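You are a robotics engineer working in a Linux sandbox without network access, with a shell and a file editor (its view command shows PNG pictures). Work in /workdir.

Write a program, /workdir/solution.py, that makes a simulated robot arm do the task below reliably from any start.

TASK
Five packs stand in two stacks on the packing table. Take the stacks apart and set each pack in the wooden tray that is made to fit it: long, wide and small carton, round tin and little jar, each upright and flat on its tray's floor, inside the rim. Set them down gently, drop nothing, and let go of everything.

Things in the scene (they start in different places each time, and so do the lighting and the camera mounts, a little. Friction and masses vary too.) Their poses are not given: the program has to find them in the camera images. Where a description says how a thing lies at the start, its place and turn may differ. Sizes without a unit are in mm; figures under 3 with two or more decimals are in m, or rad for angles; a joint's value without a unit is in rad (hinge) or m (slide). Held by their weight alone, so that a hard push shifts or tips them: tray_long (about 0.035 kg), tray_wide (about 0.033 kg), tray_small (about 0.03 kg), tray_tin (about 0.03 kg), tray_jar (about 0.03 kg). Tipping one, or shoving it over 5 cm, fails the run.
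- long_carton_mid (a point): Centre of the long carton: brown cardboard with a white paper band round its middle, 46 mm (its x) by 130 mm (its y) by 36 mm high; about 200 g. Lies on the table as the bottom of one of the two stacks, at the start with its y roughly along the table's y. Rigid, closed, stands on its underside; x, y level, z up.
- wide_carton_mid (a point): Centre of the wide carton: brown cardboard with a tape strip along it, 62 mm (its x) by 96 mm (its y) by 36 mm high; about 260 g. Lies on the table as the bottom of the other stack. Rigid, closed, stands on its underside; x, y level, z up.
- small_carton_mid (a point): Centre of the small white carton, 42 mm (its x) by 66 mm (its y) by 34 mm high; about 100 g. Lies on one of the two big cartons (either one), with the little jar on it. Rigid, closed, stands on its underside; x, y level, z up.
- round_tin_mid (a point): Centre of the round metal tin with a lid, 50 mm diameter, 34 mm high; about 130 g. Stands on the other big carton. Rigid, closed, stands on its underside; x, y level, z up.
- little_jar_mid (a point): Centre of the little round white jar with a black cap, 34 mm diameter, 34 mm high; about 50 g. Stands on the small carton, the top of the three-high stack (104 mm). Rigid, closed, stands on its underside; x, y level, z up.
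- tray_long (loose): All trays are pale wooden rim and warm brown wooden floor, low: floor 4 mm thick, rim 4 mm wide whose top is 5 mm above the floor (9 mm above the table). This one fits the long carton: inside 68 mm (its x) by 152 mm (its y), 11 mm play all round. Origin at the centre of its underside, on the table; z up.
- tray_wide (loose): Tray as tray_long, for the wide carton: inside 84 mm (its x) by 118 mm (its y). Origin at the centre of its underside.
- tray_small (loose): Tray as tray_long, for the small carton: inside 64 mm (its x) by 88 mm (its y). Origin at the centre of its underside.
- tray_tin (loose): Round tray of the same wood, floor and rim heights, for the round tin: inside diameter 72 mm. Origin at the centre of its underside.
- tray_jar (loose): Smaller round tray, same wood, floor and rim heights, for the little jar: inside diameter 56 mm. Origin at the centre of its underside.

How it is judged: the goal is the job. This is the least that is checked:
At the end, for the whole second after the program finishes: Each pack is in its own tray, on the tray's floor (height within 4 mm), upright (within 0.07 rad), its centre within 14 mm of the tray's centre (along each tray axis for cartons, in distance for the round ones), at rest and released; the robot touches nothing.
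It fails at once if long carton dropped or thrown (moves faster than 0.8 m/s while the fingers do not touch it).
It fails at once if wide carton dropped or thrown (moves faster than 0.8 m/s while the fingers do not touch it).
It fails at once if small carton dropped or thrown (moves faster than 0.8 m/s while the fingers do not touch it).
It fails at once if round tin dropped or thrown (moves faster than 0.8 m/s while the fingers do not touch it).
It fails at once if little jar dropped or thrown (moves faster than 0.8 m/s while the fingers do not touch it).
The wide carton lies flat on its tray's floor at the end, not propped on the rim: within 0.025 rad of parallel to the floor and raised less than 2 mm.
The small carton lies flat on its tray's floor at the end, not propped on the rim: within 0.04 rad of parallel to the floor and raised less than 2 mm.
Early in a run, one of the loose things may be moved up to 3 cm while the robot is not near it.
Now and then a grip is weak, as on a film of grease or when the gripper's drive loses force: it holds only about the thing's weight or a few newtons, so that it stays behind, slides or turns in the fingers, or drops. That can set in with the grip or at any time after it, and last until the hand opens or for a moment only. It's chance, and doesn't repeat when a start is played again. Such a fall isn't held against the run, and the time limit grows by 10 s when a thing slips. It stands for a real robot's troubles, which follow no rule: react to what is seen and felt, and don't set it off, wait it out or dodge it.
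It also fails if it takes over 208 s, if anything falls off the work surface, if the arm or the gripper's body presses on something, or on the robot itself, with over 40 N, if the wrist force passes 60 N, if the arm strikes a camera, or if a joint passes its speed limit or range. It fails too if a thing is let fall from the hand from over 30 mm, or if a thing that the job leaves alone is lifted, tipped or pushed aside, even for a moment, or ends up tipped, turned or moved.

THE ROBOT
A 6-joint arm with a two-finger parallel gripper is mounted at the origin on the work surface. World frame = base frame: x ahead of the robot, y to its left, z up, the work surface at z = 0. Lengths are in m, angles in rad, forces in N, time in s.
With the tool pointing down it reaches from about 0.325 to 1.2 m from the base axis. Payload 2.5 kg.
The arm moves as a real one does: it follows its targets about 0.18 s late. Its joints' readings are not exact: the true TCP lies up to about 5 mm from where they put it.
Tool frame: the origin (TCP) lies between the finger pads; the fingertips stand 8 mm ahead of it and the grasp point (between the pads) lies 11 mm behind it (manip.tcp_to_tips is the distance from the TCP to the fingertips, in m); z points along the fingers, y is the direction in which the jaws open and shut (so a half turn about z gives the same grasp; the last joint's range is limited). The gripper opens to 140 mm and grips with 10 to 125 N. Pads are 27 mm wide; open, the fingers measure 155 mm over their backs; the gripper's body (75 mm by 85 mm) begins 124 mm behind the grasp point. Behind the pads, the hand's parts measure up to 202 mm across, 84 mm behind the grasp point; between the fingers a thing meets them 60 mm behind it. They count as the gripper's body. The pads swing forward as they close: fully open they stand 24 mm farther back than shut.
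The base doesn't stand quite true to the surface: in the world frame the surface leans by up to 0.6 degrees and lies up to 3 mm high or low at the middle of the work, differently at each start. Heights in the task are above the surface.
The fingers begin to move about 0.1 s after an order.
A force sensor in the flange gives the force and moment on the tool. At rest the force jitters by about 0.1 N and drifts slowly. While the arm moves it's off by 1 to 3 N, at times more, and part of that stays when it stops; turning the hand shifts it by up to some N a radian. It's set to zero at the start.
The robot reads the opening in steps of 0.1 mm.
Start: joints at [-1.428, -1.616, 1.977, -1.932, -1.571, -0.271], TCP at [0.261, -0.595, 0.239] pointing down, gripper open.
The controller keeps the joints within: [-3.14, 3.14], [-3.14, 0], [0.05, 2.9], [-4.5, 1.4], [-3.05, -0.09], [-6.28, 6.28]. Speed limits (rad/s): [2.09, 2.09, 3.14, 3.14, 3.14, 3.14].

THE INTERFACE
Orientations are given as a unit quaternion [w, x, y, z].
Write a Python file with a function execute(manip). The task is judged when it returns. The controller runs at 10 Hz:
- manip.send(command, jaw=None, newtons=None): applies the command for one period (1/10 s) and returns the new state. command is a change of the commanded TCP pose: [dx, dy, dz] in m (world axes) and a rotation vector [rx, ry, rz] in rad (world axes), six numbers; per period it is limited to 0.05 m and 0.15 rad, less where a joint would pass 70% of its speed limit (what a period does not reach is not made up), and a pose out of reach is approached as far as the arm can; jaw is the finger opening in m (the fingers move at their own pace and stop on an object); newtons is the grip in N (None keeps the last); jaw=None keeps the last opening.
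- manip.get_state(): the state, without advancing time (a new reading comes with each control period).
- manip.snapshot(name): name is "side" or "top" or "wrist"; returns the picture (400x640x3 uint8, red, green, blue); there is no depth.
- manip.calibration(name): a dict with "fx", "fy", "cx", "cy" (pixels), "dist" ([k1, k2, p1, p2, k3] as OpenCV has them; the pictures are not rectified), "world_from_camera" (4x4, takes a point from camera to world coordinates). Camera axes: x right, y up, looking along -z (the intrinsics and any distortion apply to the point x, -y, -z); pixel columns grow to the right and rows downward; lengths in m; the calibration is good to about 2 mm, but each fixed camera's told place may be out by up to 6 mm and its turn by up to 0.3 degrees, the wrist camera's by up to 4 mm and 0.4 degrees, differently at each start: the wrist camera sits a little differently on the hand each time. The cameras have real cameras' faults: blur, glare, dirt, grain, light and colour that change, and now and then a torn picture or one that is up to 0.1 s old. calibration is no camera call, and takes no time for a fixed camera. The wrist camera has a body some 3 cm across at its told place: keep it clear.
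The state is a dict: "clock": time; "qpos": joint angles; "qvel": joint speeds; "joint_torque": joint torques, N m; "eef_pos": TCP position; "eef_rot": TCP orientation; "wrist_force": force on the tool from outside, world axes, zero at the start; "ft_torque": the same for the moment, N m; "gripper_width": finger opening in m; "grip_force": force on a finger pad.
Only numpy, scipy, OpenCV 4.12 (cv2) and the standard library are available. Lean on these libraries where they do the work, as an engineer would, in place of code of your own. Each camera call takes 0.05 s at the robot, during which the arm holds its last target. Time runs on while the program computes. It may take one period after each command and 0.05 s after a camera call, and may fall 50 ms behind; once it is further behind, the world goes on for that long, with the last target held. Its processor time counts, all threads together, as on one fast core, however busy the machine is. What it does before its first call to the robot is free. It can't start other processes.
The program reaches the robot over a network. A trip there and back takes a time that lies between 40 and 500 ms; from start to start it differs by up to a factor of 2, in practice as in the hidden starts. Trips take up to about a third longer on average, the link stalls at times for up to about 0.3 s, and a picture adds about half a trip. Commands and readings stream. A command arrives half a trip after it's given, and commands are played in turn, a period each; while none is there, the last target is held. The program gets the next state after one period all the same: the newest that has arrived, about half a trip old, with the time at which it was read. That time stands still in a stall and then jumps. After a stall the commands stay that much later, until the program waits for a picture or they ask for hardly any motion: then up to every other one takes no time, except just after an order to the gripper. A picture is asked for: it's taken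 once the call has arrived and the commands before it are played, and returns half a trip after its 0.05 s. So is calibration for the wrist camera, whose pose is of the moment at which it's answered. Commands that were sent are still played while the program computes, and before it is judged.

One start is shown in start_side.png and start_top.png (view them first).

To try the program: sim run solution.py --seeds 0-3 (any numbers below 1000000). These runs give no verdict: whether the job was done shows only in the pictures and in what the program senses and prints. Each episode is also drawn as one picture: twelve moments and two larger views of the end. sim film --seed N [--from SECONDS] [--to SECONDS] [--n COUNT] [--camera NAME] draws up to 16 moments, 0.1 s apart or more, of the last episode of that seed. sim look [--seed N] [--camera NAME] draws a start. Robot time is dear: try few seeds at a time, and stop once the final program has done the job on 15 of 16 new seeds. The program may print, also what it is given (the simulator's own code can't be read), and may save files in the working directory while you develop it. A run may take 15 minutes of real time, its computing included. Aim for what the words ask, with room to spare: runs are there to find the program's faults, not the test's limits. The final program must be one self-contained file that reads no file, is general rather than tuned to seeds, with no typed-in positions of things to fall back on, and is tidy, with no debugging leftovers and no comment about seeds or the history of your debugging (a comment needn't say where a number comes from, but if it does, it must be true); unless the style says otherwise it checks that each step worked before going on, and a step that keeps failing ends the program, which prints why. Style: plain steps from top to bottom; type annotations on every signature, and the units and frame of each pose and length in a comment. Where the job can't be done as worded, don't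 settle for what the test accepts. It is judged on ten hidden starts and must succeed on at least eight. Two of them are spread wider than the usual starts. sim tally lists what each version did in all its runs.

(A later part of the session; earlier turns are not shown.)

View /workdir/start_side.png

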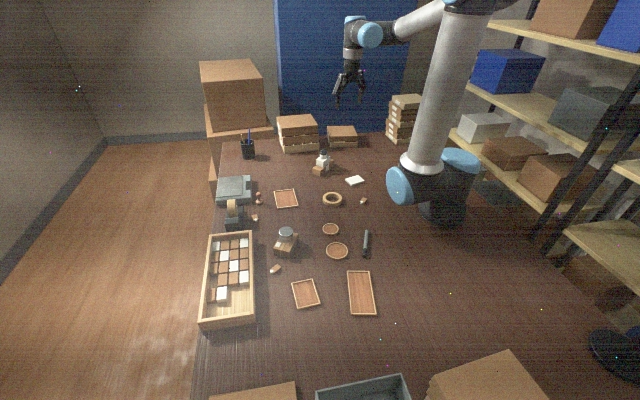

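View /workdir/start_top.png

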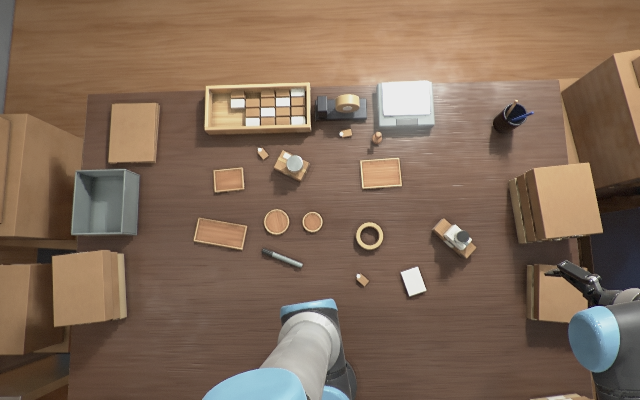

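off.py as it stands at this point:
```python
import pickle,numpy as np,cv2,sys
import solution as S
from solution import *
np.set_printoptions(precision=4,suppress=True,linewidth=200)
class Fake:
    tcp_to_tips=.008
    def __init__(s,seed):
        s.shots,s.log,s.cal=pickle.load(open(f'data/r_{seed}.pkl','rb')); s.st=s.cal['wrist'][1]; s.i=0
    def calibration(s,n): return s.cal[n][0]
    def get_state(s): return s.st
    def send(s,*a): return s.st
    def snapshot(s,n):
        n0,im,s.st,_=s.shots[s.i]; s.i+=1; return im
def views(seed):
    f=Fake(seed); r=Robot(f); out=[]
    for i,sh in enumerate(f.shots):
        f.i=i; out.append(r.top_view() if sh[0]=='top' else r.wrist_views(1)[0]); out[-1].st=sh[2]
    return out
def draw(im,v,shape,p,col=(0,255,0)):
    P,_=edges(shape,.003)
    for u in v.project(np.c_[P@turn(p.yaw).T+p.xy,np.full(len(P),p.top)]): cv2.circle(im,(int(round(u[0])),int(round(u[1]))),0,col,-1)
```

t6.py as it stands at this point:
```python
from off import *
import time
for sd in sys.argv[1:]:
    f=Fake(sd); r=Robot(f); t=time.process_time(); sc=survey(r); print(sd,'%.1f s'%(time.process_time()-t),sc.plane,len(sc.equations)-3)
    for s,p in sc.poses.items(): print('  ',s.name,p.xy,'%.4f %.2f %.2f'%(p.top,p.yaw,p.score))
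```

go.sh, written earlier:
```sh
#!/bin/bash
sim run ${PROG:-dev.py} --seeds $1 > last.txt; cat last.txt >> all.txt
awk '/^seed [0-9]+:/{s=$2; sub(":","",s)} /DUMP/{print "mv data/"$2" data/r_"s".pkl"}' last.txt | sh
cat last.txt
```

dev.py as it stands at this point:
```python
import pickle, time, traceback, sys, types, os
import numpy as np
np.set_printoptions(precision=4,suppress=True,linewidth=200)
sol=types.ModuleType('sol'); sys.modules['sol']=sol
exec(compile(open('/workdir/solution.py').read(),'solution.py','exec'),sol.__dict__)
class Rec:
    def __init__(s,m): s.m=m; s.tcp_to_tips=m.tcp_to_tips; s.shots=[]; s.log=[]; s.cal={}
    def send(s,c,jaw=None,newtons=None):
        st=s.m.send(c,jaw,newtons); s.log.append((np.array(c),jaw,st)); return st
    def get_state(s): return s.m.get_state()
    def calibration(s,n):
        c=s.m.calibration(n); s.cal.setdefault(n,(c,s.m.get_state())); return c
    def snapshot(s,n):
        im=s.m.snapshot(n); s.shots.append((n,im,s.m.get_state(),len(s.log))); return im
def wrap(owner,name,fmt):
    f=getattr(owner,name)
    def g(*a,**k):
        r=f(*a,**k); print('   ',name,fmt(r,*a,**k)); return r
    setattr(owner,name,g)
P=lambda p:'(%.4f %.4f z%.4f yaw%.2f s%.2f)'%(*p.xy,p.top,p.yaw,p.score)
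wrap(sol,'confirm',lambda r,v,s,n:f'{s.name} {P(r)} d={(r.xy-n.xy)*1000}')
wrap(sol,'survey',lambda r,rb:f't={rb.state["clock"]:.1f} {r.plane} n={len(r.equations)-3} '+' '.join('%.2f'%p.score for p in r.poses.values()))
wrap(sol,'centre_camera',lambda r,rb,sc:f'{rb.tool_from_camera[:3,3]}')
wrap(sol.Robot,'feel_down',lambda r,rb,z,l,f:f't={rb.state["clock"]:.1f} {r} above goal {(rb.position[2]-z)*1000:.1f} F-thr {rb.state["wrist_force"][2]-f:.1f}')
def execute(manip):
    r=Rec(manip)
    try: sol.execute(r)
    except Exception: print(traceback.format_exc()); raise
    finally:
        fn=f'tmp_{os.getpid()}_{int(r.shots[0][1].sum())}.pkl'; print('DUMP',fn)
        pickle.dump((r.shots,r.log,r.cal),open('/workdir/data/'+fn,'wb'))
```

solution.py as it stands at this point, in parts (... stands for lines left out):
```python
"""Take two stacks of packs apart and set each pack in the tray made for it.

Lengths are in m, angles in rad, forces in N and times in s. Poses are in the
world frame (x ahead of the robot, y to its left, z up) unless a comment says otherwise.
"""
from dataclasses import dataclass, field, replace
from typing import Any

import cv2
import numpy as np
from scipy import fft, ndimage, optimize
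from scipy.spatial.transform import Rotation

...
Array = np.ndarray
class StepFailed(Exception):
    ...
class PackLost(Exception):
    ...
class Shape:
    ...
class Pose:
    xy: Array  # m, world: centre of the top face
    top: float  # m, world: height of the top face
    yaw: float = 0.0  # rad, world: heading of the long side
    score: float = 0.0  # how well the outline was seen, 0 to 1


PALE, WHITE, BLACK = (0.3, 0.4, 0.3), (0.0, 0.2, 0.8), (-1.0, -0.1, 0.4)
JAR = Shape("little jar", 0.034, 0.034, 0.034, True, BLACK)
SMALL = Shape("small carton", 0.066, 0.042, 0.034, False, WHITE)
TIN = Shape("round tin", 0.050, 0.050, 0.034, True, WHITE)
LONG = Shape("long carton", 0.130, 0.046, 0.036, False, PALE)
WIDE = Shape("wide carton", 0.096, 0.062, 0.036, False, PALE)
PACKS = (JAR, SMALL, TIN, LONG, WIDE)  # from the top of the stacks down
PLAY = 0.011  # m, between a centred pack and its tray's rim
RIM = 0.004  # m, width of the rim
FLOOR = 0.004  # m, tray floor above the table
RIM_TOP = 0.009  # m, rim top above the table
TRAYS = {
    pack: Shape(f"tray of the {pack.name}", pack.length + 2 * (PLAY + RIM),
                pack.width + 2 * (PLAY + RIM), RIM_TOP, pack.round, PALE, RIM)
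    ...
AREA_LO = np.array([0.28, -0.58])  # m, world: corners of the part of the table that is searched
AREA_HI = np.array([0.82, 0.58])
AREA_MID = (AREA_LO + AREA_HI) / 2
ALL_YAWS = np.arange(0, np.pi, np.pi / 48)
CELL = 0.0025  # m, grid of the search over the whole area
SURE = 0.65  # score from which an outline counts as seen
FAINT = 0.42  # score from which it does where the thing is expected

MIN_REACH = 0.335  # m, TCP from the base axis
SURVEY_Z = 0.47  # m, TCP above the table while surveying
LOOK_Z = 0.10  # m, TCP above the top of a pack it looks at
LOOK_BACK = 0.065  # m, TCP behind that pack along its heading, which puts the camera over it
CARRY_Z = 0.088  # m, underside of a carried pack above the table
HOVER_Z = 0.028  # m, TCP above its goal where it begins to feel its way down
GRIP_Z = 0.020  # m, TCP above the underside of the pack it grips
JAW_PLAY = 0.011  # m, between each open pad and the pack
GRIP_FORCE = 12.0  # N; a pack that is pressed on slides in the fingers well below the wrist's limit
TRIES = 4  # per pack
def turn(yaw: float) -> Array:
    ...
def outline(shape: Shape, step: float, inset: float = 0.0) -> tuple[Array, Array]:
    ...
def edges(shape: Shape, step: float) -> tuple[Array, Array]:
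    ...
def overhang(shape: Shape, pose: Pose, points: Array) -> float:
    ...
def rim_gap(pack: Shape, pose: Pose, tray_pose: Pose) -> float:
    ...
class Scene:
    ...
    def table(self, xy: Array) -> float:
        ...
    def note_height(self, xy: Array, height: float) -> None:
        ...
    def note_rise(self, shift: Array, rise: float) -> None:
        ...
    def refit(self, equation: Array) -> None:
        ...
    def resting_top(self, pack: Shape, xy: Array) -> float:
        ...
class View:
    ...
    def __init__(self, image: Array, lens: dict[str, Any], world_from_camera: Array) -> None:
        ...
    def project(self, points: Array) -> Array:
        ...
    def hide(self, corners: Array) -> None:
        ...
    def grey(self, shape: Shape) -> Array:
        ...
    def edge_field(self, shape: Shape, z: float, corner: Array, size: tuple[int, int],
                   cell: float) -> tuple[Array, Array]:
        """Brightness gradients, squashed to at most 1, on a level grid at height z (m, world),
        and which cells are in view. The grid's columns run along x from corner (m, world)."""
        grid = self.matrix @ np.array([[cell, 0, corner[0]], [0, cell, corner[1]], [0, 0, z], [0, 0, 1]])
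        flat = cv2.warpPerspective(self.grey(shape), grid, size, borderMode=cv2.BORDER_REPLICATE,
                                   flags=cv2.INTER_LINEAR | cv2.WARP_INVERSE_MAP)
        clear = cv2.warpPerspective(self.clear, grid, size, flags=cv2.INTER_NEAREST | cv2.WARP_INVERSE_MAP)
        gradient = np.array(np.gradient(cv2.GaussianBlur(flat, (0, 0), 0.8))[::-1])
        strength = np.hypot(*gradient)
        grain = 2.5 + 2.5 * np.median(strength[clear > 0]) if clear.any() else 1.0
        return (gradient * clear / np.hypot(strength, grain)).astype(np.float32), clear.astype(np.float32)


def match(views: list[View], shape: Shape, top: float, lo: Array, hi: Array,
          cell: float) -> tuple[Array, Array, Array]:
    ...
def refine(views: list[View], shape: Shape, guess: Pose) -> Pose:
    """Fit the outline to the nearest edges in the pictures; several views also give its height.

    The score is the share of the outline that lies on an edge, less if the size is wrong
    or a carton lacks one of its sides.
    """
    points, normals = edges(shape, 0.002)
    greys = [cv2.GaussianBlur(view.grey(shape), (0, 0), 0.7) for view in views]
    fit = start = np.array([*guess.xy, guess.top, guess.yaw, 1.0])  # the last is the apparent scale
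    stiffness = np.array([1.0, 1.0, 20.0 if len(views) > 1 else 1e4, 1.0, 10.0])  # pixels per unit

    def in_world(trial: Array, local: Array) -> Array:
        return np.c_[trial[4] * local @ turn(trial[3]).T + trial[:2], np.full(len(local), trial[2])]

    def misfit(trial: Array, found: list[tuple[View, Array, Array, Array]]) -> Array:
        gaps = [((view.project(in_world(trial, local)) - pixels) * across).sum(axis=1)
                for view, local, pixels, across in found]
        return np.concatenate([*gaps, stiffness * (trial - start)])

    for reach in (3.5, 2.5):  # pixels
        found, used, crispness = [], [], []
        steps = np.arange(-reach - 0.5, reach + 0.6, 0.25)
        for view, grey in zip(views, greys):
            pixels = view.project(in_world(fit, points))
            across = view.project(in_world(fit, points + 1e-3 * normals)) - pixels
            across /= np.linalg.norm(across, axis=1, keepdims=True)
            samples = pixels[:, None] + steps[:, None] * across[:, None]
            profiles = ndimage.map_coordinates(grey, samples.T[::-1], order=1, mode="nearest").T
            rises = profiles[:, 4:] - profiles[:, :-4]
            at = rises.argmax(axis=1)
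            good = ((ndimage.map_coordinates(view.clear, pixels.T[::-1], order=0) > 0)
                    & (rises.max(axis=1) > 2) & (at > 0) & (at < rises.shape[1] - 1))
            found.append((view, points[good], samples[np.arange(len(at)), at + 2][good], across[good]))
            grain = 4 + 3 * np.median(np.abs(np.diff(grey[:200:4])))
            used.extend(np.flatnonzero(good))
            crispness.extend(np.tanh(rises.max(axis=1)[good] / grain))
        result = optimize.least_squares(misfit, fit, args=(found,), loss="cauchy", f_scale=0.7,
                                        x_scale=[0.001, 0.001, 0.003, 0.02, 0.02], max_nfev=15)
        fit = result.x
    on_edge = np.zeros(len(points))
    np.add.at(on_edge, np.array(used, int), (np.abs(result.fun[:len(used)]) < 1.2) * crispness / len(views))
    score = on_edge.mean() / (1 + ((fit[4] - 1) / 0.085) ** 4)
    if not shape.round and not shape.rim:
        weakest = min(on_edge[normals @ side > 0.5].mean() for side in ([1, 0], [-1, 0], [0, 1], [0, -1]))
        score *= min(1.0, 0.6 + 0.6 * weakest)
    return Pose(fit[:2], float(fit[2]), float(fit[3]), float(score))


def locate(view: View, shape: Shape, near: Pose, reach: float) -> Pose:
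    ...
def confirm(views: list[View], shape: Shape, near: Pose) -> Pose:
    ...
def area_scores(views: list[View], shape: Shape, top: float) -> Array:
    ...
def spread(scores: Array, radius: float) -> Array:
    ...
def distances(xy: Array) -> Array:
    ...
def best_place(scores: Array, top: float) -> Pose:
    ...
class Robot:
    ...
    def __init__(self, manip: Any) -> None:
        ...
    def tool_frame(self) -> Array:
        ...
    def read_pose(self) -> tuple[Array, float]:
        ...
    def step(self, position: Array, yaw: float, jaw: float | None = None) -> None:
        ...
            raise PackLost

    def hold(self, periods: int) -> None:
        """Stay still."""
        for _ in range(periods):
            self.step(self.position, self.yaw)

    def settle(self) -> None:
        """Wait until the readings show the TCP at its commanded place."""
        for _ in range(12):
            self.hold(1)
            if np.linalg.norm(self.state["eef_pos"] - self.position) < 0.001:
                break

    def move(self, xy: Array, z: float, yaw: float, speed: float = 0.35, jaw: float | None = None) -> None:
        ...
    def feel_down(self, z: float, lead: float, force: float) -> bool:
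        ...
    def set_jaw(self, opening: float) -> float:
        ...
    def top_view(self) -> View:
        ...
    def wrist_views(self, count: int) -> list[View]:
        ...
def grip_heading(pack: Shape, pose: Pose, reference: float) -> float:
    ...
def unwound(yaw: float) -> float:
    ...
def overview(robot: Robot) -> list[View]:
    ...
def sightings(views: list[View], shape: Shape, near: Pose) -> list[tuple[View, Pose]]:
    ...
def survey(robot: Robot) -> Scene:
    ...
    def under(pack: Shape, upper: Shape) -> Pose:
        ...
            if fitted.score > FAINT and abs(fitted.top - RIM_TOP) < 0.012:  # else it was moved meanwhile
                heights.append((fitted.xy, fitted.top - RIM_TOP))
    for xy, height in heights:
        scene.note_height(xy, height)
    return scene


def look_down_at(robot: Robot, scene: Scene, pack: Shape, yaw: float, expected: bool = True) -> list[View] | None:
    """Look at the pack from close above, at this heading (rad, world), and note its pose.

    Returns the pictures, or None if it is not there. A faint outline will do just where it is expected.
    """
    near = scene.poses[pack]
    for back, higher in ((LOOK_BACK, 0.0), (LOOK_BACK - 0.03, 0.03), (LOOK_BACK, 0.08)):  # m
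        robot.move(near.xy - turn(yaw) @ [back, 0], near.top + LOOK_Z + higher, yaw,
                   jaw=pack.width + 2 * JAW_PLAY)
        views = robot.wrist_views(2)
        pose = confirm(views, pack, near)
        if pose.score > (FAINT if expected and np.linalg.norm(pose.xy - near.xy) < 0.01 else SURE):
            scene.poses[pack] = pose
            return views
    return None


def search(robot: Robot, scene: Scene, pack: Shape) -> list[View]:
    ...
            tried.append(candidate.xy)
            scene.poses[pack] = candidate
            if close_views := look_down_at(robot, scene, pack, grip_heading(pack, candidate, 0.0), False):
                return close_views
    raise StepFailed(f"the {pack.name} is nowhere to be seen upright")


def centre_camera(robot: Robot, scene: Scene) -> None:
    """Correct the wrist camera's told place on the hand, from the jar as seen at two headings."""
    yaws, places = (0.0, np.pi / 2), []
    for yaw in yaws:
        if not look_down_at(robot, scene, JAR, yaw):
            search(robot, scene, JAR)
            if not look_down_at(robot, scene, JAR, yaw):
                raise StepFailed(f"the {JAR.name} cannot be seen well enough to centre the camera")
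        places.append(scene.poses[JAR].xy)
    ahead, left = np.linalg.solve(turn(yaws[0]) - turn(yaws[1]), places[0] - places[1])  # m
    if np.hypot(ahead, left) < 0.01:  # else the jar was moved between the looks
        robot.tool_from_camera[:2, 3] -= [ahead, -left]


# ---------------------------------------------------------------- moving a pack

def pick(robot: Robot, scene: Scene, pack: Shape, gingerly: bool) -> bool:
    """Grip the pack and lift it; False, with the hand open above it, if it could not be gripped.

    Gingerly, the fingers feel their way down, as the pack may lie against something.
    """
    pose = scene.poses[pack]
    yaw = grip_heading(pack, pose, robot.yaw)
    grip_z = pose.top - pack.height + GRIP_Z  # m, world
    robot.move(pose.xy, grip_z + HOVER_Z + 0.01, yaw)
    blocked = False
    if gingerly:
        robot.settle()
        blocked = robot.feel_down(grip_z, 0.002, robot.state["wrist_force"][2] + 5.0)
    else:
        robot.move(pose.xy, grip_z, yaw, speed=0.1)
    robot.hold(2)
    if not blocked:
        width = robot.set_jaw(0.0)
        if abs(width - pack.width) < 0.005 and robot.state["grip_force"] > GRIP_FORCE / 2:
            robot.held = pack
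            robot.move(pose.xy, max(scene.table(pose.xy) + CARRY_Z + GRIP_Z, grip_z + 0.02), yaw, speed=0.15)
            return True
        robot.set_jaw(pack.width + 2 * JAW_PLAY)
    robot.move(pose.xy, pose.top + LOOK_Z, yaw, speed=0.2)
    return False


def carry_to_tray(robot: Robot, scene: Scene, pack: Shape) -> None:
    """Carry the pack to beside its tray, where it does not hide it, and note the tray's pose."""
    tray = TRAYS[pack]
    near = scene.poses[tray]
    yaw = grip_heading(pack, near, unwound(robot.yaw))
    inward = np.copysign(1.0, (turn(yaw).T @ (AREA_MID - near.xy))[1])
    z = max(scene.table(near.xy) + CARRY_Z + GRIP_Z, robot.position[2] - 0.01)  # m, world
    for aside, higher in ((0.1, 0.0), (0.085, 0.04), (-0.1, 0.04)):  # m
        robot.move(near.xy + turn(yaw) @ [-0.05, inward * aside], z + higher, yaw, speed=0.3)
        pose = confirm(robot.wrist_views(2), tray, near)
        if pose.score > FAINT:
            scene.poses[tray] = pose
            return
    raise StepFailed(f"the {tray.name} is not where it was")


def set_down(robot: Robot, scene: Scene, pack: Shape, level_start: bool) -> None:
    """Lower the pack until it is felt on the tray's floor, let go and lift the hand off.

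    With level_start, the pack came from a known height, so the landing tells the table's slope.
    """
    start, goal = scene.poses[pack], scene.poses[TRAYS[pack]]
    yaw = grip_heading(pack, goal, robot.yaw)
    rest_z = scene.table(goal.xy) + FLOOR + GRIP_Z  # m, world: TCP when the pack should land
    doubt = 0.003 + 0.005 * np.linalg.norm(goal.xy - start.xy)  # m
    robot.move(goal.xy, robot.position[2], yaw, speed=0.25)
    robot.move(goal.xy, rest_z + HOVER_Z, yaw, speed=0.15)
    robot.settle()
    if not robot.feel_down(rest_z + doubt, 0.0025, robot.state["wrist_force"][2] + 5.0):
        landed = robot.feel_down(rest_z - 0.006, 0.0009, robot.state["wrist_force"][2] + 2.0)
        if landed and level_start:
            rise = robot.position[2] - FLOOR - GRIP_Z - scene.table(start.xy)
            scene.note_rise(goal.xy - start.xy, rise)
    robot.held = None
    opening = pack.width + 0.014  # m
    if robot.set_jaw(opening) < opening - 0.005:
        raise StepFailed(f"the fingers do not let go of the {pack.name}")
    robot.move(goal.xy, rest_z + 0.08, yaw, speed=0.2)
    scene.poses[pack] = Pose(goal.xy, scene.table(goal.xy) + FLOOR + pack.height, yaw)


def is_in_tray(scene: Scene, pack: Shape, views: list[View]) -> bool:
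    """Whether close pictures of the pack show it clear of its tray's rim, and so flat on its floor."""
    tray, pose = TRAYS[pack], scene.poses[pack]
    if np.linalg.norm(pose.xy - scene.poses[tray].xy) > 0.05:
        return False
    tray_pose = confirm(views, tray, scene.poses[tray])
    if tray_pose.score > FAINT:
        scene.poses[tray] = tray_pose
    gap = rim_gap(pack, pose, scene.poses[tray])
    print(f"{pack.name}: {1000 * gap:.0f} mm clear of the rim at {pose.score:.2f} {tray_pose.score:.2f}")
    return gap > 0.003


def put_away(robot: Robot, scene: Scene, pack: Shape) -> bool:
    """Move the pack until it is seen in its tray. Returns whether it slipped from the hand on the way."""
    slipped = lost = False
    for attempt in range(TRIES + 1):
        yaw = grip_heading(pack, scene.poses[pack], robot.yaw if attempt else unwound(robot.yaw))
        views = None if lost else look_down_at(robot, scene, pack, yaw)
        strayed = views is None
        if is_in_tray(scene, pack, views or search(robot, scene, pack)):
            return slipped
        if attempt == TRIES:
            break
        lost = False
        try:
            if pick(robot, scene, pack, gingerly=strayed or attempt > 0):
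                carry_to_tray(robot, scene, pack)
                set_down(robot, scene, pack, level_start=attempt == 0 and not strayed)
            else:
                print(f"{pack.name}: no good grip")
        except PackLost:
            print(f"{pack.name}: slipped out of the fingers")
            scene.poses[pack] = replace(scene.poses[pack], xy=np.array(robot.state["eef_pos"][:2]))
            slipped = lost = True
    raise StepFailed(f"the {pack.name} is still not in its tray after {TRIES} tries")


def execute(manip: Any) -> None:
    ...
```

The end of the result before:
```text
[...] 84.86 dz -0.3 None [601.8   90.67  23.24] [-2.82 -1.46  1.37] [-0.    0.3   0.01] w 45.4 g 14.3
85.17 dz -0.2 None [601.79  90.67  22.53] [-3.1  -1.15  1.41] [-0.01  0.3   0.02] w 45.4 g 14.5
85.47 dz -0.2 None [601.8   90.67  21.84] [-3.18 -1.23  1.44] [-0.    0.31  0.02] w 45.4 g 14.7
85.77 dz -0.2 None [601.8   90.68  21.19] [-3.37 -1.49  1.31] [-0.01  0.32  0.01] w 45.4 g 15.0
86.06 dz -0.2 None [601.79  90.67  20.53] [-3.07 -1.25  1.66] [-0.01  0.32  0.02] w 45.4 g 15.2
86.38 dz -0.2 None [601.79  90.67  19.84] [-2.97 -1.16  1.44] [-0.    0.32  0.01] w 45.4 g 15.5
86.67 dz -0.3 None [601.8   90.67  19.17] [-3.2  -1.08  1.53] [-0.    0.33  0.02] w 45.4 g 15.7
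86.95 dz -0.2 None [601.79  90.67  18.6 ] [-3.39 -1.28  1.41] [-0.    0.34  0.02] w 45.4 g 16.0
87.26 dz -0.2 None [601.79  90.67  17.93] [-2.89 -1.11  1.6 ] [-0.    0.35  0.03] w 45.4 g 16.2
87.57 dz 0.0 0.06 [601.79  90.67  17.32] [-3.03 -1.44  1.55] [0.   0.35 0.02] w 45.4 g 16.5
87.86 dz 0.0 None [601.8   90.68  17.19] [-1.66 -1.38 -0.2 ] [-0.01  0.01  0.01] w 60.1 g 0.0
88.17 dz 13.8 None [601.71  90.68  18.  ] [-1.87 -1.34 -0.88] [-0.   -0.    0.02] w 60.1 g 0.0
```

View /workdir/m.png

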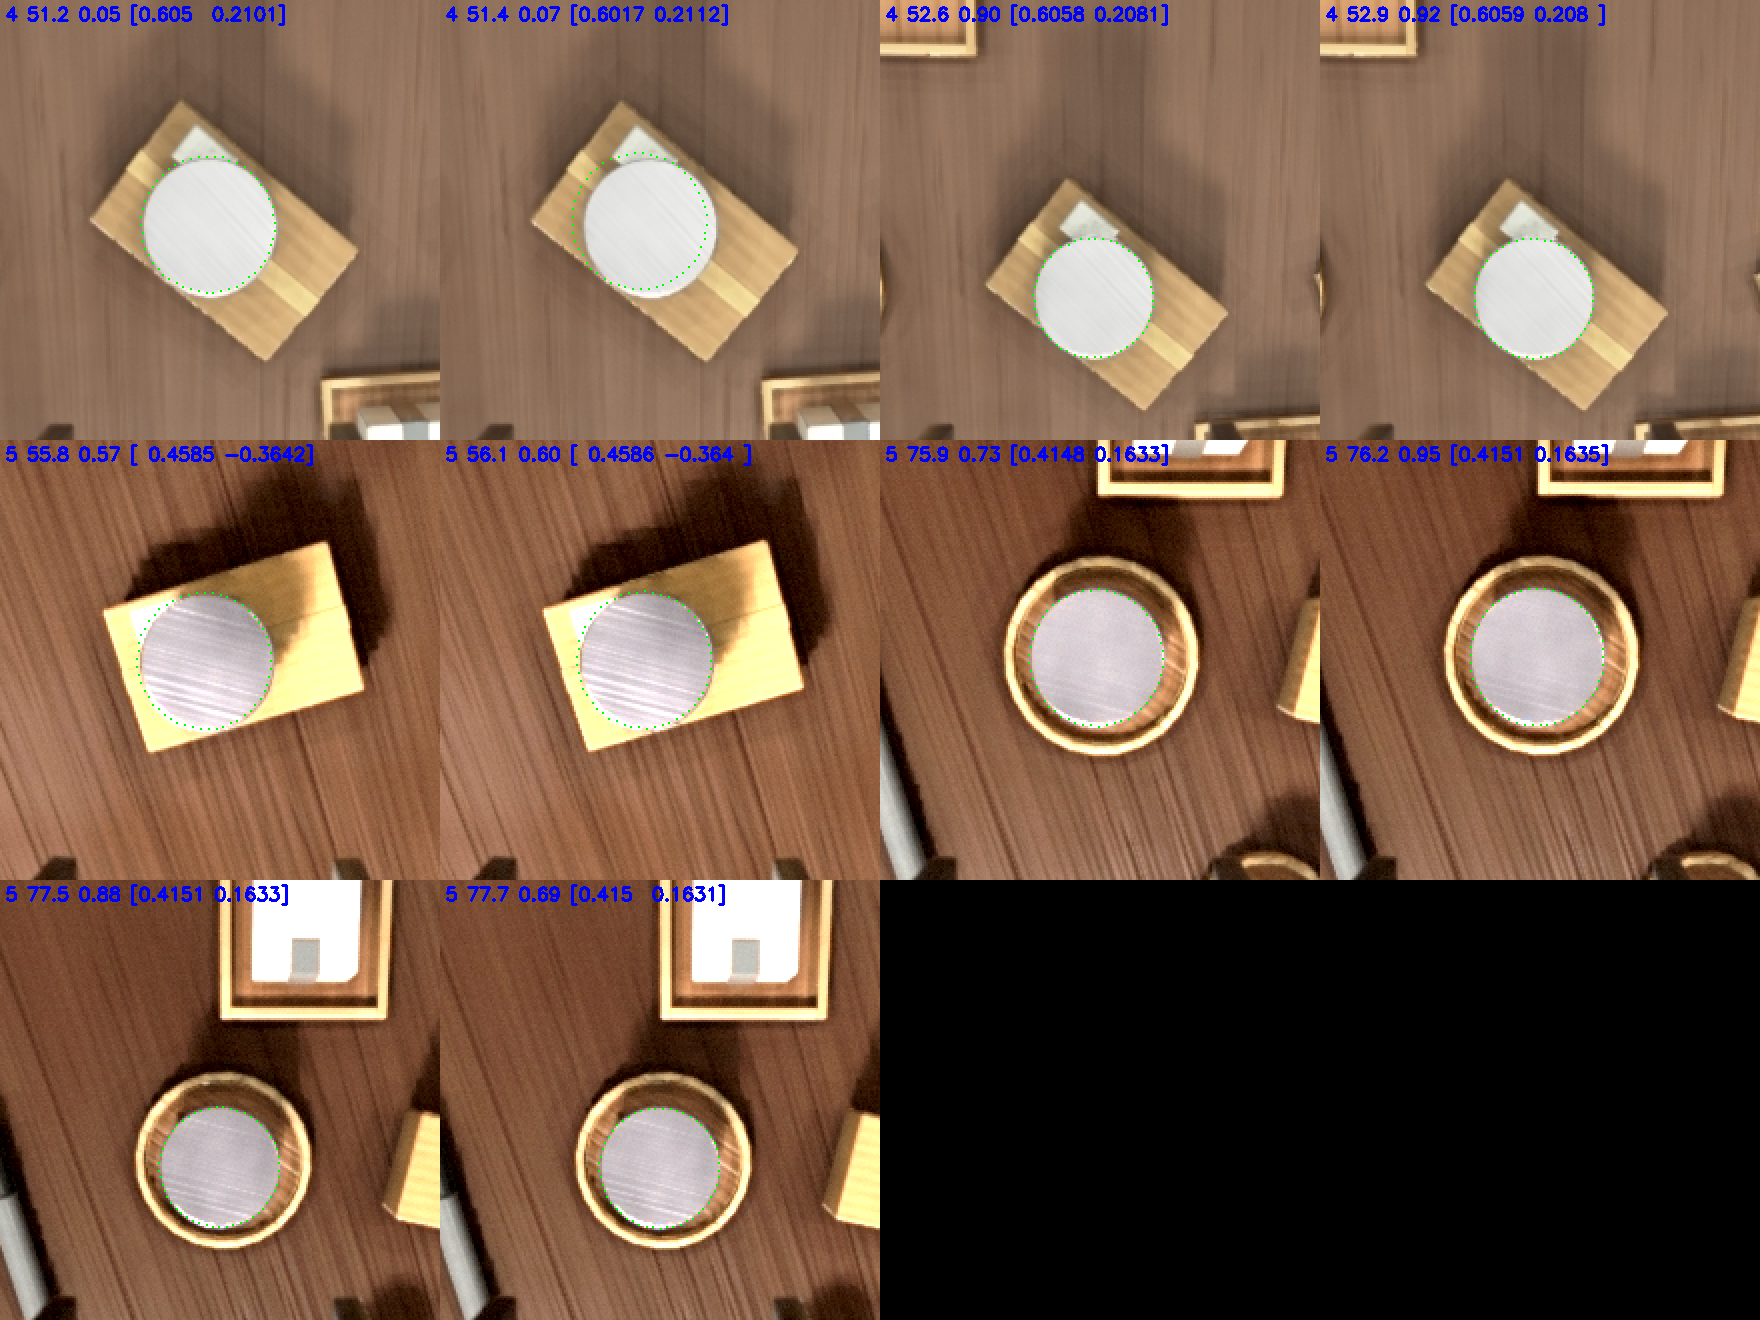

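```bash
cd /workdir; python3 - <<'E'
s=open('solution.py').read()
s=s.replace("stiffness = np.array([1.0, 1.0, 20.0 if len(views) > 1 else 1e4, 1.0, 10.0])  # pixels per unit",
"stiffness = np.array([1, 1, 20 if len(views) > 1 else 1e4, 1e3 if shape.round else 1, 10])  # pixels per unit")
s=s.replace("""        return (gradient * clear / np.hypot(strength, grain)).astype(np.float32), clear.astype(np.float32)""",
"""        scale = np.hypot(cv2.dilate(strength, np.ones((3, 3))), grain)
        return (gradient * clear / scale).astype(np.float32), clear.astype(np.float32)""")
s=s.replace("""    if not robot.feel_down(rest_z + doubt, 0.0025, robot.state["wrist_force"][2] + 5.0):
        landed = robot.feel_down(rest_z - 0.006, 0.0009, robot.state["wrist_force"][2] + 2.0)
        if landed and level_start:
""","""    unloaded = robot.steady_force()
    if not robot.feel_down(rest_z + doubt, 0.0025, unloaded + 5.0):  # enough to level a pack that has turned
        landed = robot.feel_down(rest_z - 0.006, 0.0009, unloaded + 1.6)
        if landed and level_start and robot.position[2] < rest_z + doubt:
""")
s=s.replace("""    robot.settle()
    unloaded""","""    unloaded""")
s=s.replace("""        robot.settle()
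        blocked = robot.feel_down(grip_z, 0.002, robot.state["wrist_force"][2] + 5.0)""","""        blocked = robot.feel_down(grip_z, 0.002, robot.steady_force() + 5.0)""")
a=s.index("    def settle("); b=s.index("    def move(")
s=s[:a]+'''    def steady_force(self) -> float:
        """The upward force (N) on the tool, once the readings show it at rest at its commanded place."""
        forces = []
        for _ in range(20):
            self.hold(1)
            if np.linalg.norm(self.state["eef_pos"] - self.position) < 0.001:
                forces.append(self.state["wrist_force"][2])
            if len(forces) == 3:
                return float(np.median(forces))
        return float(self.state["wrist_force"][2])

'''+s[b:]
open('solution.py','w').write(s)
E
cat > t8.py <<'E'
from off import *
from dataclasses import replace
W={56:JAR,64:SMALL,72:TIN,68:LONG,84:WIDE}
tints=[(0,.2,.8),(-.3,-.1,1.0),(-.2,0,1.)]
for sd in sys.argv[1:]:
    vs=views(sd); res={}
    for v in vs[4:]:
        st=v.st; pack=W.get(round(st['gripper_width']*1000))
        if pack is None: continue
        R=Rotation.from_quat(st['eef_rot'],scalar_first=True).as_matrix()
        xy=st['eef_pos'][:2]+.065*R[:2,0]; top=st['eef_pos'][2]-.1
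        if min(abs(top-h) for h in (.036,.07,.104))>.009 or (pack==TIN and top>.08): continue
        ps=[locate(v,replace(pack,tint=t) if pack.tint==S.WHITE else pack,Pose(xy,top),.045) for t in (tints if pack.tint==S.WHITE else tints[:1])]
        res.setdefault(pack.name,[]).append('/'.join('%.2f'%p.score for p in ps))
    for k in res: print(sd,k,*res[k])
E
python3 t8.py 0 1 2 3 4 5; python3 t6.py 0 4
```

```text
3 little jar 1.00 1.00 1.00 1.00 1.00 1.00 0.94 0.96
3 small carton 0.90/0.92/0.92 0.89/0.87/0.89 0.95/0.95/0.96 0.96/0.95/0.95
3 round tin 0.95/0.96/0.96 0.97/1.00/1.00 1.00/1.00/1.00 1.00/1.00/1.00
3 long carton 0.94 0.91 1.00 0.98
3 wide carton 0.96 1.00 0.96 0.95
4 little jar 0.91 0.94 0.95 0.94 0.97 0.98 0.99 0.99
4 small carton 0.86/0.86/0.86 0.86/0.89/0.89 1.00/1.00/1.00 1.00/1.00/1.00
4 round tin 0.95/0.96/0.96 0.95/0.96/0.96 1.00/1.00/1.00 0.99/1.00/1.00
4 long carton 1.00 1.00 0.96 0.98
4 wide carton 0.95 0.97 0.68 0.78
5 little jar 1.00 1.00 0.98 0.98 0.96 1.00 0.97 0.97
5 small carton 0.99/1.00/1.00 0.99/1.00/0.99 0.94/0.94/0.94 0.94/0.94/0.94
5 round tin 0.68/0.69/0.67 0.63/0.65/0.64 1.00/1.00/1.00 1.00/1.00/1.00 0.47/0.50/0.48 0.50/0.52/0.50
5 long carton 0.96 0.95 0.99 0.99
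5 wide carton 1.00 1.00 0.97 0.99
0 2.2 s [ 0.0031  0.0029 -0.001 ] 4
   tray of the long carton [ 0.6703 -0.1517] 0.0126 1.22 1.00
   tray of the wide carton [ 0.5238 -0.2799] 0.0123 1.34 1.00
   tray of the small carton [0.6773 0.0789] 0.0123 1.51 1.00
   tray of the round tin [ 0.5838 -0.0716] 0.0122 -0.00 1.00
   tray of the little jar [0.5697 0.1317] 0.0120 -0.00 1.00
   little jar [0.4354 0.1996] 0.1065 0.00 0.88
   round tin [0.4583 0.402 ] 0.0724 -0.00 0.98
   small carton [0.4445 0.1987] 0.0726 0.06 0.62
   long carton [0.4452 0.4013] 0.0384 0.01 0.49
   wide carton [0.4362 0.2006] 0.0385 0.51 0.87
4 2.1 s [-0.0014  0.0015 -0.0064] 5
   tray of the long carton [0.5147 0.3968] 0.0050 1.56 1.00
   tray of the wide carton [ 0.6958 -0.1424] 0.0087 1.48 1.00
   tray of the small carton [0.6977 0.0912] 0.0072 1.65 1.00
   tray of the round tin [0.4609 0.2083] 0.0061 -0.00 1.00
   tray of the little jar [ 0.4494 -0.0164] 0.0076 -0.00 1.00
   little jar [ 0.4474 -0.23  ] 0.1039 0.00 0.82
   round tin [0.607  0.2099] 0.0673 -0.00 1.00
   small carton [ 0.4513 -0.2277] 0.0699 1.03 0.54
   long carton [ 0.4554 -0.227 ] 0.0359 0.85 0.78
   wide carton [0.6132 0.2052] 0.0334 2.46 0.91
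```

```bash
cd /workdir; python3 - <<'E'
s=open('solution.py').read()
s=s.replace("(0.0, 0.2, 0.8), (-1.0","(-0.2, 0.0, 1.0), (-1.0")
s=s.replace("from typing import Any","from typing import Any, Iterator")
a=s.index("def look_down_at("); b=s.index("def centre_camera(")
s=s[:a]+'''def look_down_at(robot: Robot, scene: Scene, pack: Shape, yaw: float, known: bool = True) -> list[View] | None:
    """Look at the pack from close above, at this heading (rad, world), and note its pose.

    Returns the pictures, or None if it is not there. If its place is known, a faint outline there will do.
    """
    near = scene.poses[pack]
    stations = [(LOOK_BACK, 0.0), (LOOK_BACK - 0.03, 0.03), (LOOK_BACK, 0.08)]  # m: behind, and higher
    for back, higher in stations if known else stations[:2]:
        robot.move(near.xy - turn(yaw) @ [back, 0], near.top + LOOK_Z + higher, yaw,
                   jaw=pack.width + 2 * JAW_PLAY)
        views = robot.wrist_views(2)
        pose = confirm(views, pack, near)
        if np.linalg.norm(pose.xy - near.xy) < 0.01 and known:
            seen = pose.score > FAINT
        else:
            seen = pose.score > SURE and abs(scene.resting_top(pack, pose.xy) - pose.top) < 0.012
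        if seen:
            scene.poses[pack] = pose
            return views
    return None


def likely_places(robot: Robot, scene: Scene, pack: Shape, last: Pose) -> Iterator[Pose]:
    """Where a pack may stand: first where it last was, then the best matches in a new overview."""
    yield replace(last, top=scene.resting_top(pack, last.xy))
    views = overview(robot)
    spots = [last.xy, *(scene.poses[other].xy for other in PACKS if other != pack)]
    tops = {round(scene.resting_top(pack, xy) - scene.table(xy), 2) for xy in spots}  # m, above the table
    places = []
    for top in tops | {round(pack.height, 2)}:
        scores = area_scores(views, pack, top) * np.clip(1.15 - distances(last.xy), 0.75, 1)
        for _ in range(4):
            place = best_place(scores, top)
            scores[distances(place.xy) < 0.03] = 0
            resting = replace(place, top=scene.resting_top(pack, place.xy))
            if abs(resting.top - top) < 0.02 and (seen := sightings(views, pack, resting)):
                places.append(replace(seen[0][1], score=place.score + seen[0][1].score))
    yield from sorted(places, key=lambda place: -place.score)[:3]


def search(robot: Robot, scene: Scene, pack: Shape) -> list[View]:
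    """Find a pack that has strayed, standing on the table, a tray or another pack; returns close pictures."""
    robot.move(robot.position[:2], max(robot.position[2], TRAVEL_Z), robot.yaw)
    for place in likely_places(robot, scene, pack, scene.poses[pack]):
        scene.poses[pack] = place
        if views := look_down_at(robot, scene, pack, grip_heading(pack, place, unwound(robot.yaw)), known=False):
            return views
    raise StepFailed(f"the {pack.name} is nowhere to be seen standing upright")


'''+s[b:]
s=s.replace("LOOK_Z = 0.10 ","TRAVEL_Z = 0.14  # m, world: TCP height from which the empty hand clears the stacks\nLOOK_Z = 0.10 ")
s=s.replace('''def pick(robot''','''def roomy_heading(scene: Scene, pack: Shape, reference: float) -> float:
    """The heading (rad, world) for the grip; round packs get one that keeps the fingers off the others."""
    pose = scene.poses[pack]
    if not pack.round:
        return grip_heading(pack, pose, reference)
    neighbours = [other for other in PACKS if other != pack and scene.poses[other].top > pose.top - 0.026]
    fingers = np.array([[x, side * (pack.width / 2 + JAW_PLAY + y)]  # m, from the TCP, x along the heading
                        for x in (-0.014, 0, 0.014) for y in (0, 0.008) for side in (1, -1)])

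    def room(yaw: float) -> float:
        gaps = [overhang(other, scene.poses[other], point)
                for other in neighbours for point in pose.xy + fingers @ turn(yaw).T]
        return min([0.01, *gaps]) - 0.001 * abs(yaw - reference)

    return float(max(reference + np.linspace(-np.pi / 2, np.pi / 2, 13), key=room))


def pick(robot''')
s=s.replace("""    yaw = grip_heading(pack, pose, robot.yaw)
    grip_z""","""    yaw = roomy_heading(scene, pack, robot.yaw)
    grip_z""")
s=s.replace("""    robot.move(pose.xy, grip_z + HOVER_Z + 0.01, yaw)
    blocked = False
    if gingerly:
""","""    robot.move(pose.xy, grip_z + HOVER_Z + 0.01, yaw)
    blocked = False
    if gingerly:
""")
s=s.replace("z + higher, yaw, speed=0.3)","z + higher, yaw, speed=0.25)")
s=s.replace('''rim at {pose.score:.2f} {tray_pose.score:.2f}")''','''rim")''')
a=s.index("def put_away(")
s=s[:a]+'''def put_away(robot: Robot, scene: Scene, pack: Shape) -> list[Array]:
    """Move the pack until it is seen in its tray. Returns the places (m, world) where it fell on the way."""
    falls: list[Array] = []
    lost, reference = False, unwound(robot.yaw)
    for attempt in range(TRIES + 1):
        views = None if lost else look_down_at(robot, scene, pack, grip_heading(pack, scene.poses[pack], reference))
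        undisturbed = attempt == 0 and views is not None
        if is_in_tray(scene, pack, views or search(robot, scene, pack)):
            return falls
        if attempt == TRIES:
            break
        try:
            if pick(robot, scene, pack, gingerly=not undisturbed):
                carry_to_tray(robot, scene, pack)
                set_down(robot, scene, pack, level_start=undisturbed)
                lost, reference = False, robot.yaw
            else:
                print(f"{pack.name}: no good grip")
                lost, reference = False, robot.yaw - np.copysign(1.0, robot.yaw)  # a round one from another side
        except PackLost:
            print(f"{pack.name}: slipped out of the fingers")
            falls.append(np.array(robot.state["eef_pos"][:2]))
            scene.poses[pack] = replace(scene.poses[pack], xy=falls[-1], yaw=robot.yaw)
            lost = True
    raise StepFailed(f"the {pack.name} is still not in its tray after {TRIES} tries")


def execute(manip: Any) -> None:
    """Find everything, then put the packs away from the top of the stacks down."""
    robot = Robot(manip)
    try:
        scene = survey(robot)
        centre_camera(robot, scene)
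        to_do = list(PACKS)
        while to_do:
            pack = to_do.pop(0)
            for fall in put_away(robot, scene, pack):  # a falling pack may knock those already put away
                to_do += [other for other in PACKS if other != pack and other not in to_do
                          and overhang(other, scene.poses[other], fall) < pack.length / 2 + 0.05]
        print("all five packs are in their trays")
    except StepFailed as failure:
        print(f"stopped: {failure}")
'''
open('solution.py','w').write(s)

d=open('dev.py').read()
d=d.replace("def execute(manip):\n    r=Rec(manip)","""def inject(plan):
    # secretly sets the held pack down, then shuts the empty fingers so the program sees a loss
    orig=sol.carry_to_tray; done=set()
    def carry(rb,sc,pack):
        if pack.name in plan and pack.name not in done:
            done.add(pack.name); xy,dyaw,dz,after=plan[pack.name](sc,pack); rb.held=None; z=rb.position[2]; yaw=rb.yaw
            if dyaw is not None: yaw=sol.grip_heading(pack,sc.poses[sol.TRAYS[pack]],sol.unwound(yaw))+dyaw
            rb.move(xy,z,yaw); rb.move(xy,sc.table(xy)+dz+sol.GRIP_Z,yaw,.15); rb.hold(3); rb.set_jaw(pack.width+.014)
            rb.move(xy,z+.02,yaw); rb.move(xy+after,z+.02,yaw,jaw=0.0); rb.hold(5); print('INJECTED',pack.name,xy,rb.state['clock']); rb.held=pack
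        orig(rb,sc,pack)
    sol.carry_to_tray=carry
def execute(manip):
    if os.path.exists('/workdir/plan.py'): inject(eval(open('/workdir/plan.py').read()))
    r=Rec(manip)""")
open('dev.py','w').write(d)
E
cat > plan.py <<'E'
{'little jar':lambda sc,p:(np.array([.50,-.02]),None,.012,np.array([.05,.09])),
 'round tin':lambda sc,p:(sc.poses[p].xy+[.004,.003],None,.04,np.zeros(2)),
 'wide carton':lambda sc,p:(sc.poses[sol.TRAYS[p]].xy+[-.018,.006],.25,.016,np.zeros(2))}
E
./go.sh 3 | grep -v feel_down; mv plan.py plan_a.py
```

```text
seed 3: ran (169.79 s, 3.23 s of it while the program computed)
  peaks (forces smoothed over 0.04 s; joint_speed as a share of its limit): {'wrist_N': 15.33, 'joint_speed': 0.5}
  printed:
        survey t=6.5 [-0.0014  0.0026 -0.0008] n=5 1.00 1.00 1.00 1.00 1.00 1.00 1.00 0.44 0.39 0.81
        confirm little jar (0.4879 0.2610 z0.1022 yaw0.00 s1.00) d=[-0.978  -1.2109]
        confirm little jar (0.4872 0.2597 z0.1022 yaw-0.00 s1.00) d=[-0.6742 -1.3565]
        centre_camera [ 0.0777  0.0119 -0.2166]
        confirm little jar (0.4882 0.2600 z0.1022 yaw-0.00 s1.00) d=[0.9725 0.288 ]
    INJECTED little jar [ 0.5  -0.02] 22.0583
    little jar: slipped out of the fingers
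        confirm little jar (0.5091 0.0231 z0.0325 yaw0.00 s0.00) d=[-40.742  -46.7345]
        confirm little jar (0.5078 0.0250 z0.0325 yaw0.00 s0.20) d=[-42.0701 -44.8307]
        confirm little jar (0.5057 -0.0179 z0.0325 yaw0.00 s0.88) d=[-0.5523 -1.0296]
        confirm tray of the little jar (0.5201 0.1008 z0.0074 yaw-0.00 s0.83) d=[-0.9723 -1.3661]
        confirm little jar (0.5202 0.1006 z0.0364 yaw-0.00 s0.99) d=[ 0.0586 -0.2499]
        confirm tray of the little jar (0.5205 0.1001 z0.0074 yaw0.00 s0.95) d=[ 0.3731 -0.7447]
    little jar: 10 mm clear of the rim
        confirm small carton (0.4813 0.2635 z0.0682 yaw2.50 s0.93) d=[1.7533 0.8272]
        confirm tray of the small carton (0.4522 -0.2952 z0.0076 yaw1.42 s1.00) d=[-1.5235 -1.3041]
        confirm small carton (0.4523 -0.2957 z0.0355 yaw1.42 s0.94) d=[ 0.0954 -0.4893]
        confirm tray of the small carton (0.4533 -0.2955 z0.0065 yaw1.42 s1.00) d=[ 1.1709 -0.2639]
    small carton: 10 mm clear of the rim
        confirm round tin (0.6408 -0.1819 z0.0681 yaw0.00 s0.99) d=[-0.0252  0.1923]
    INJECTED round tin [ 0.6448 -0.1789] 86.3083
    round tin: slipped out of the fingers
        confirm round tin (0.6448 -0.1790 z0.0681 yaw0.00 s1.00) d=[-0.0364 -0.1187]
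        confirm tray of the round tin (0.4249 0.1758 z0.0075 yaw-0.00 s0.97) d=[-1.0779 -0.6474]
        confirm round tin (0.4253 0.1762 z0.0365 yaw0.00 s1.00) d=[0.394  0.3479]
        confirm tray of the round tin (0.4259 0.1760 z0.0075 yaw0.00 s0.97) d=[1.0666 0.1627]
    round tin: 10 mm clear of the rim
        confirm long carton (0.4760 0.2640 z0.0347 yaw2.62 s0.98) d=[4.9197 8.3481]
        confirm tray of the long carton (0.6021 0.0917 z0.0076 yaw1.57 s0.97) d=[ 1.318  -2.1665]
        confirm long carton (0.6021 0.0919 z0.0394 yaw1.57 s0.99) d=[-0.0453  0.2921]
        confirm tray of the long carton (0.6004 0.0928 z0.0084 yaw1.58 s0.99) d=[-1.7226  1.1524]
    long carton: 9 mm clear of the rim
        confirm wide carton (0.6390 -0.1754 z0.0355 yaw1.70 s1.00) d=[-0.5479 -0.8571]
    INJECTED wide carton [0.608 0.349] 142.625
    wide carton: slipped out of the fingers
        confirm wide carton (0.6086 0.3482 z0.0400 yaw2.14 s0.95) d=[ 0.6621 -0.7392]
        confirm tray of the wide carton (0.6249 0.3411 z0.0090 yaw1.89 s0.76) d=[-1.0688 -1.9036]
    wide carton: -13 mm clear of the rim
        confirm tray of the wide carton (0.6260 0.3416 z0.0090 yaw1.89 s0.87) d=[1.1289 0.5157]
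        confirm wide carton (0.6263 0.3425 z0.0400 yaw1.88 s0.98) d=[0.2626 0.9217]
        confirm tray of the wide carton (0.6245 0.3410 z0.0090 yaw1.89 s1.00) d=[-1.5624 -0.5966]
    wide carton: 8 mm clear of the rim
    all five packs are in their trays
    DUMP tmp_19675_77794697.pkl
seed 3 drawn, picture: /workdir/pics/film_11_3.png
1 run
```

```bash
cd /workdir; python3 - <<'E'
s=open('solution.py').read()
old=s[s.index("        if np.linalg.norm(pose.xy - near.xy) < 0.01 and known:"):s.index("        if seen:\n            scene.poses[pack] = pose")]
s=s.replace(old,"""        if known:
            seen = pose.score > (FAINT if np.linalg.norm(pose.xy - near.xy) < 0.01 else SURE)
        else:
            seen = pose.score > SURE and abs(scene.resting_top(pack, pose.xy) - pose.top) < 0.012
""")
open('solution.py','w').write(s)
E
cat > summ.sh <<'E'
grep -E "^seed.*(ran|stopped)|peaks|survey|centre_camera|slipped|no good|stopped:|all five|Error|s0\.[0-6]|feel_down.*(True.*goal (-|[0-2]\.|[1-9][0-9])|F-thr [1-9][0-9])" ${1:-last.txt} | sed 's/(forces smoothed.*limit)//'; grep -o "[-0-9]* mm clear" ${1:-last.txt} | sort -n | uniq -c | tr '\n' ';'; echo; echo "feel false:" $(grep -c "feel_down.*False" ${1:-last.txt}) true: $(grep -c "feel_down.*True" ${1:-last.txt})
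E
./go.sh 6-13 >/dev/null; bash summ.sh
```

```text
seed 6: ran (133.89 s, 2.97 s of it while the program computed)
  peaks : {'wrist_N': 15.93, 'joint_speed': 0.45}
        survey t=7.2 [ 0.0034  0.0003 -0.0046] n=4 1.00 0.96 1.00 1.00 1.00 0.98 1.00 0.89 0.48 0.58
        centre_camera [ 0.0781  0.0106 -0.2166]
    small carton: slipped out of the fingers
    all five packs are in their trays
seed 7: ran (113.52 s, 2.8 s of it while the program computed)
  peaks : {'wrist_N': 12.02, 'joint_speed': 0.55}
        survey t=6.9 [ 0.002   0.0017 -0.002 ] n=5 1.00 1.00 1.00 1.00 1.00 0.98 0.85 0.76 0.77 0.87
        centre_camera [ 0.0783  0.0125 -0.2166]
    all five packs are in their trays
seed 8: ran (106.73 s, 3.03 s of it while the program computed)
  peaks : {'wrist_N': 11.75, 'joint_speed': 0.41}
        survey t=6.7 [-0.001   0.0002 -0.0105] n=5 1.00 0.98 1.00 1.00 1.00 0.96 0.97 0.78 0.83 0.81
        centre_camera [ 0.0787  0.0121 -0.2166]
    all five packs are in their trays
seed 9: ran (132.02 s, 2.73 s of it while the program computed)
  peaks : {'wrist_N': 11.34, 'joint_speed': 0.52}
        survey t=7.1 [-0.0021  0.0015 -0.0067] n=5 1.00 1.00 1.00 1.00 1.00 0.99 0.46 0.74 0.54 0.82
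        centre_camera [ 0.0766  0.0093 -0.2166]
    all five packs are in their trays
seed 10: ran (63.58 s, 2.43 s of it while the program computed)
  peaks : {'wrist_N': 8.15, 'joint_speed': 0.41}
        survey t=6.8 [-0.0023  0.0028 -0.0034] n=5 1.00 1.00 0.82 1.00 1.00 0.58 0.99 0.45 0.79 0.88
        centre_camera [ 0.0803  0.015  -0.2166]
        feel_down t=61.6 True above goal 2.0 F-thr 2.7
    stopped: the fingers do not let go of the small carton
seed 11: ran (105.82 s, 2.66 s of it while the program computed)
  peaks : {'wrist_N': 21.2, 'joint_speed': 0.5}
        survey t=6.7 [-0.0049  0.0025 -0.0157] n=5 1.00 1.00 1.00 1.00 1.00 0.60 1.00 0.71 0.64 0.60
        centre_camera [ 0.0804  0.009  -0.2166]
        feel_down t=28.8 True above goal 10.9 F-thr 4.2
        feel_down t=44.6 True above goal 11.1 F-thr 11.8
        feel_down t=83.2 True above goal 10.0 F-thr 4.0
        feel_down t=101.5 True above goal 10.8 F-thr 1.4
    all five packs are in their trays
seed 12: ran (129.46 s, 2.88 s of it while the program computed)
  peaks : {'wrist_N': 12.67, 'joint_speed': 0.45}
        survey t=7.0 [ 0.0034  0.0035 -0.0073] n=5 1.00 1.00 1.00 1.00 1.00 1.00 1.00 0.91 0.87 0.93
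        centre_camera [ 0.0763  0.0122 -0.2166]
    long carton: slipped out of the fingers
    all five packs are in their trays
seed 13: ran (123.27 s, 2.81 s of it while the program computed)
  peaks : {'wrist_N': 13.95, 'joint_speed': 0.42}
        survey t=6.8 [ 0.001   0.0037 -0.0071] n=5 1.00 1.00 1.00 1.00 1.00 1.00 0.97 0.75 0.76 0.76
        centre_camera [ 0.077   0.0088 -0.2166]
    small carton: slipped out of the fingers
        feel_down t=118.9 True above goal 10.1 F-thr 2.7
    all five packs are in their trays
      4 8 mm clear;     14 9 mm clear;     19 10 mm clear;
feel false: 40 true: 37
```

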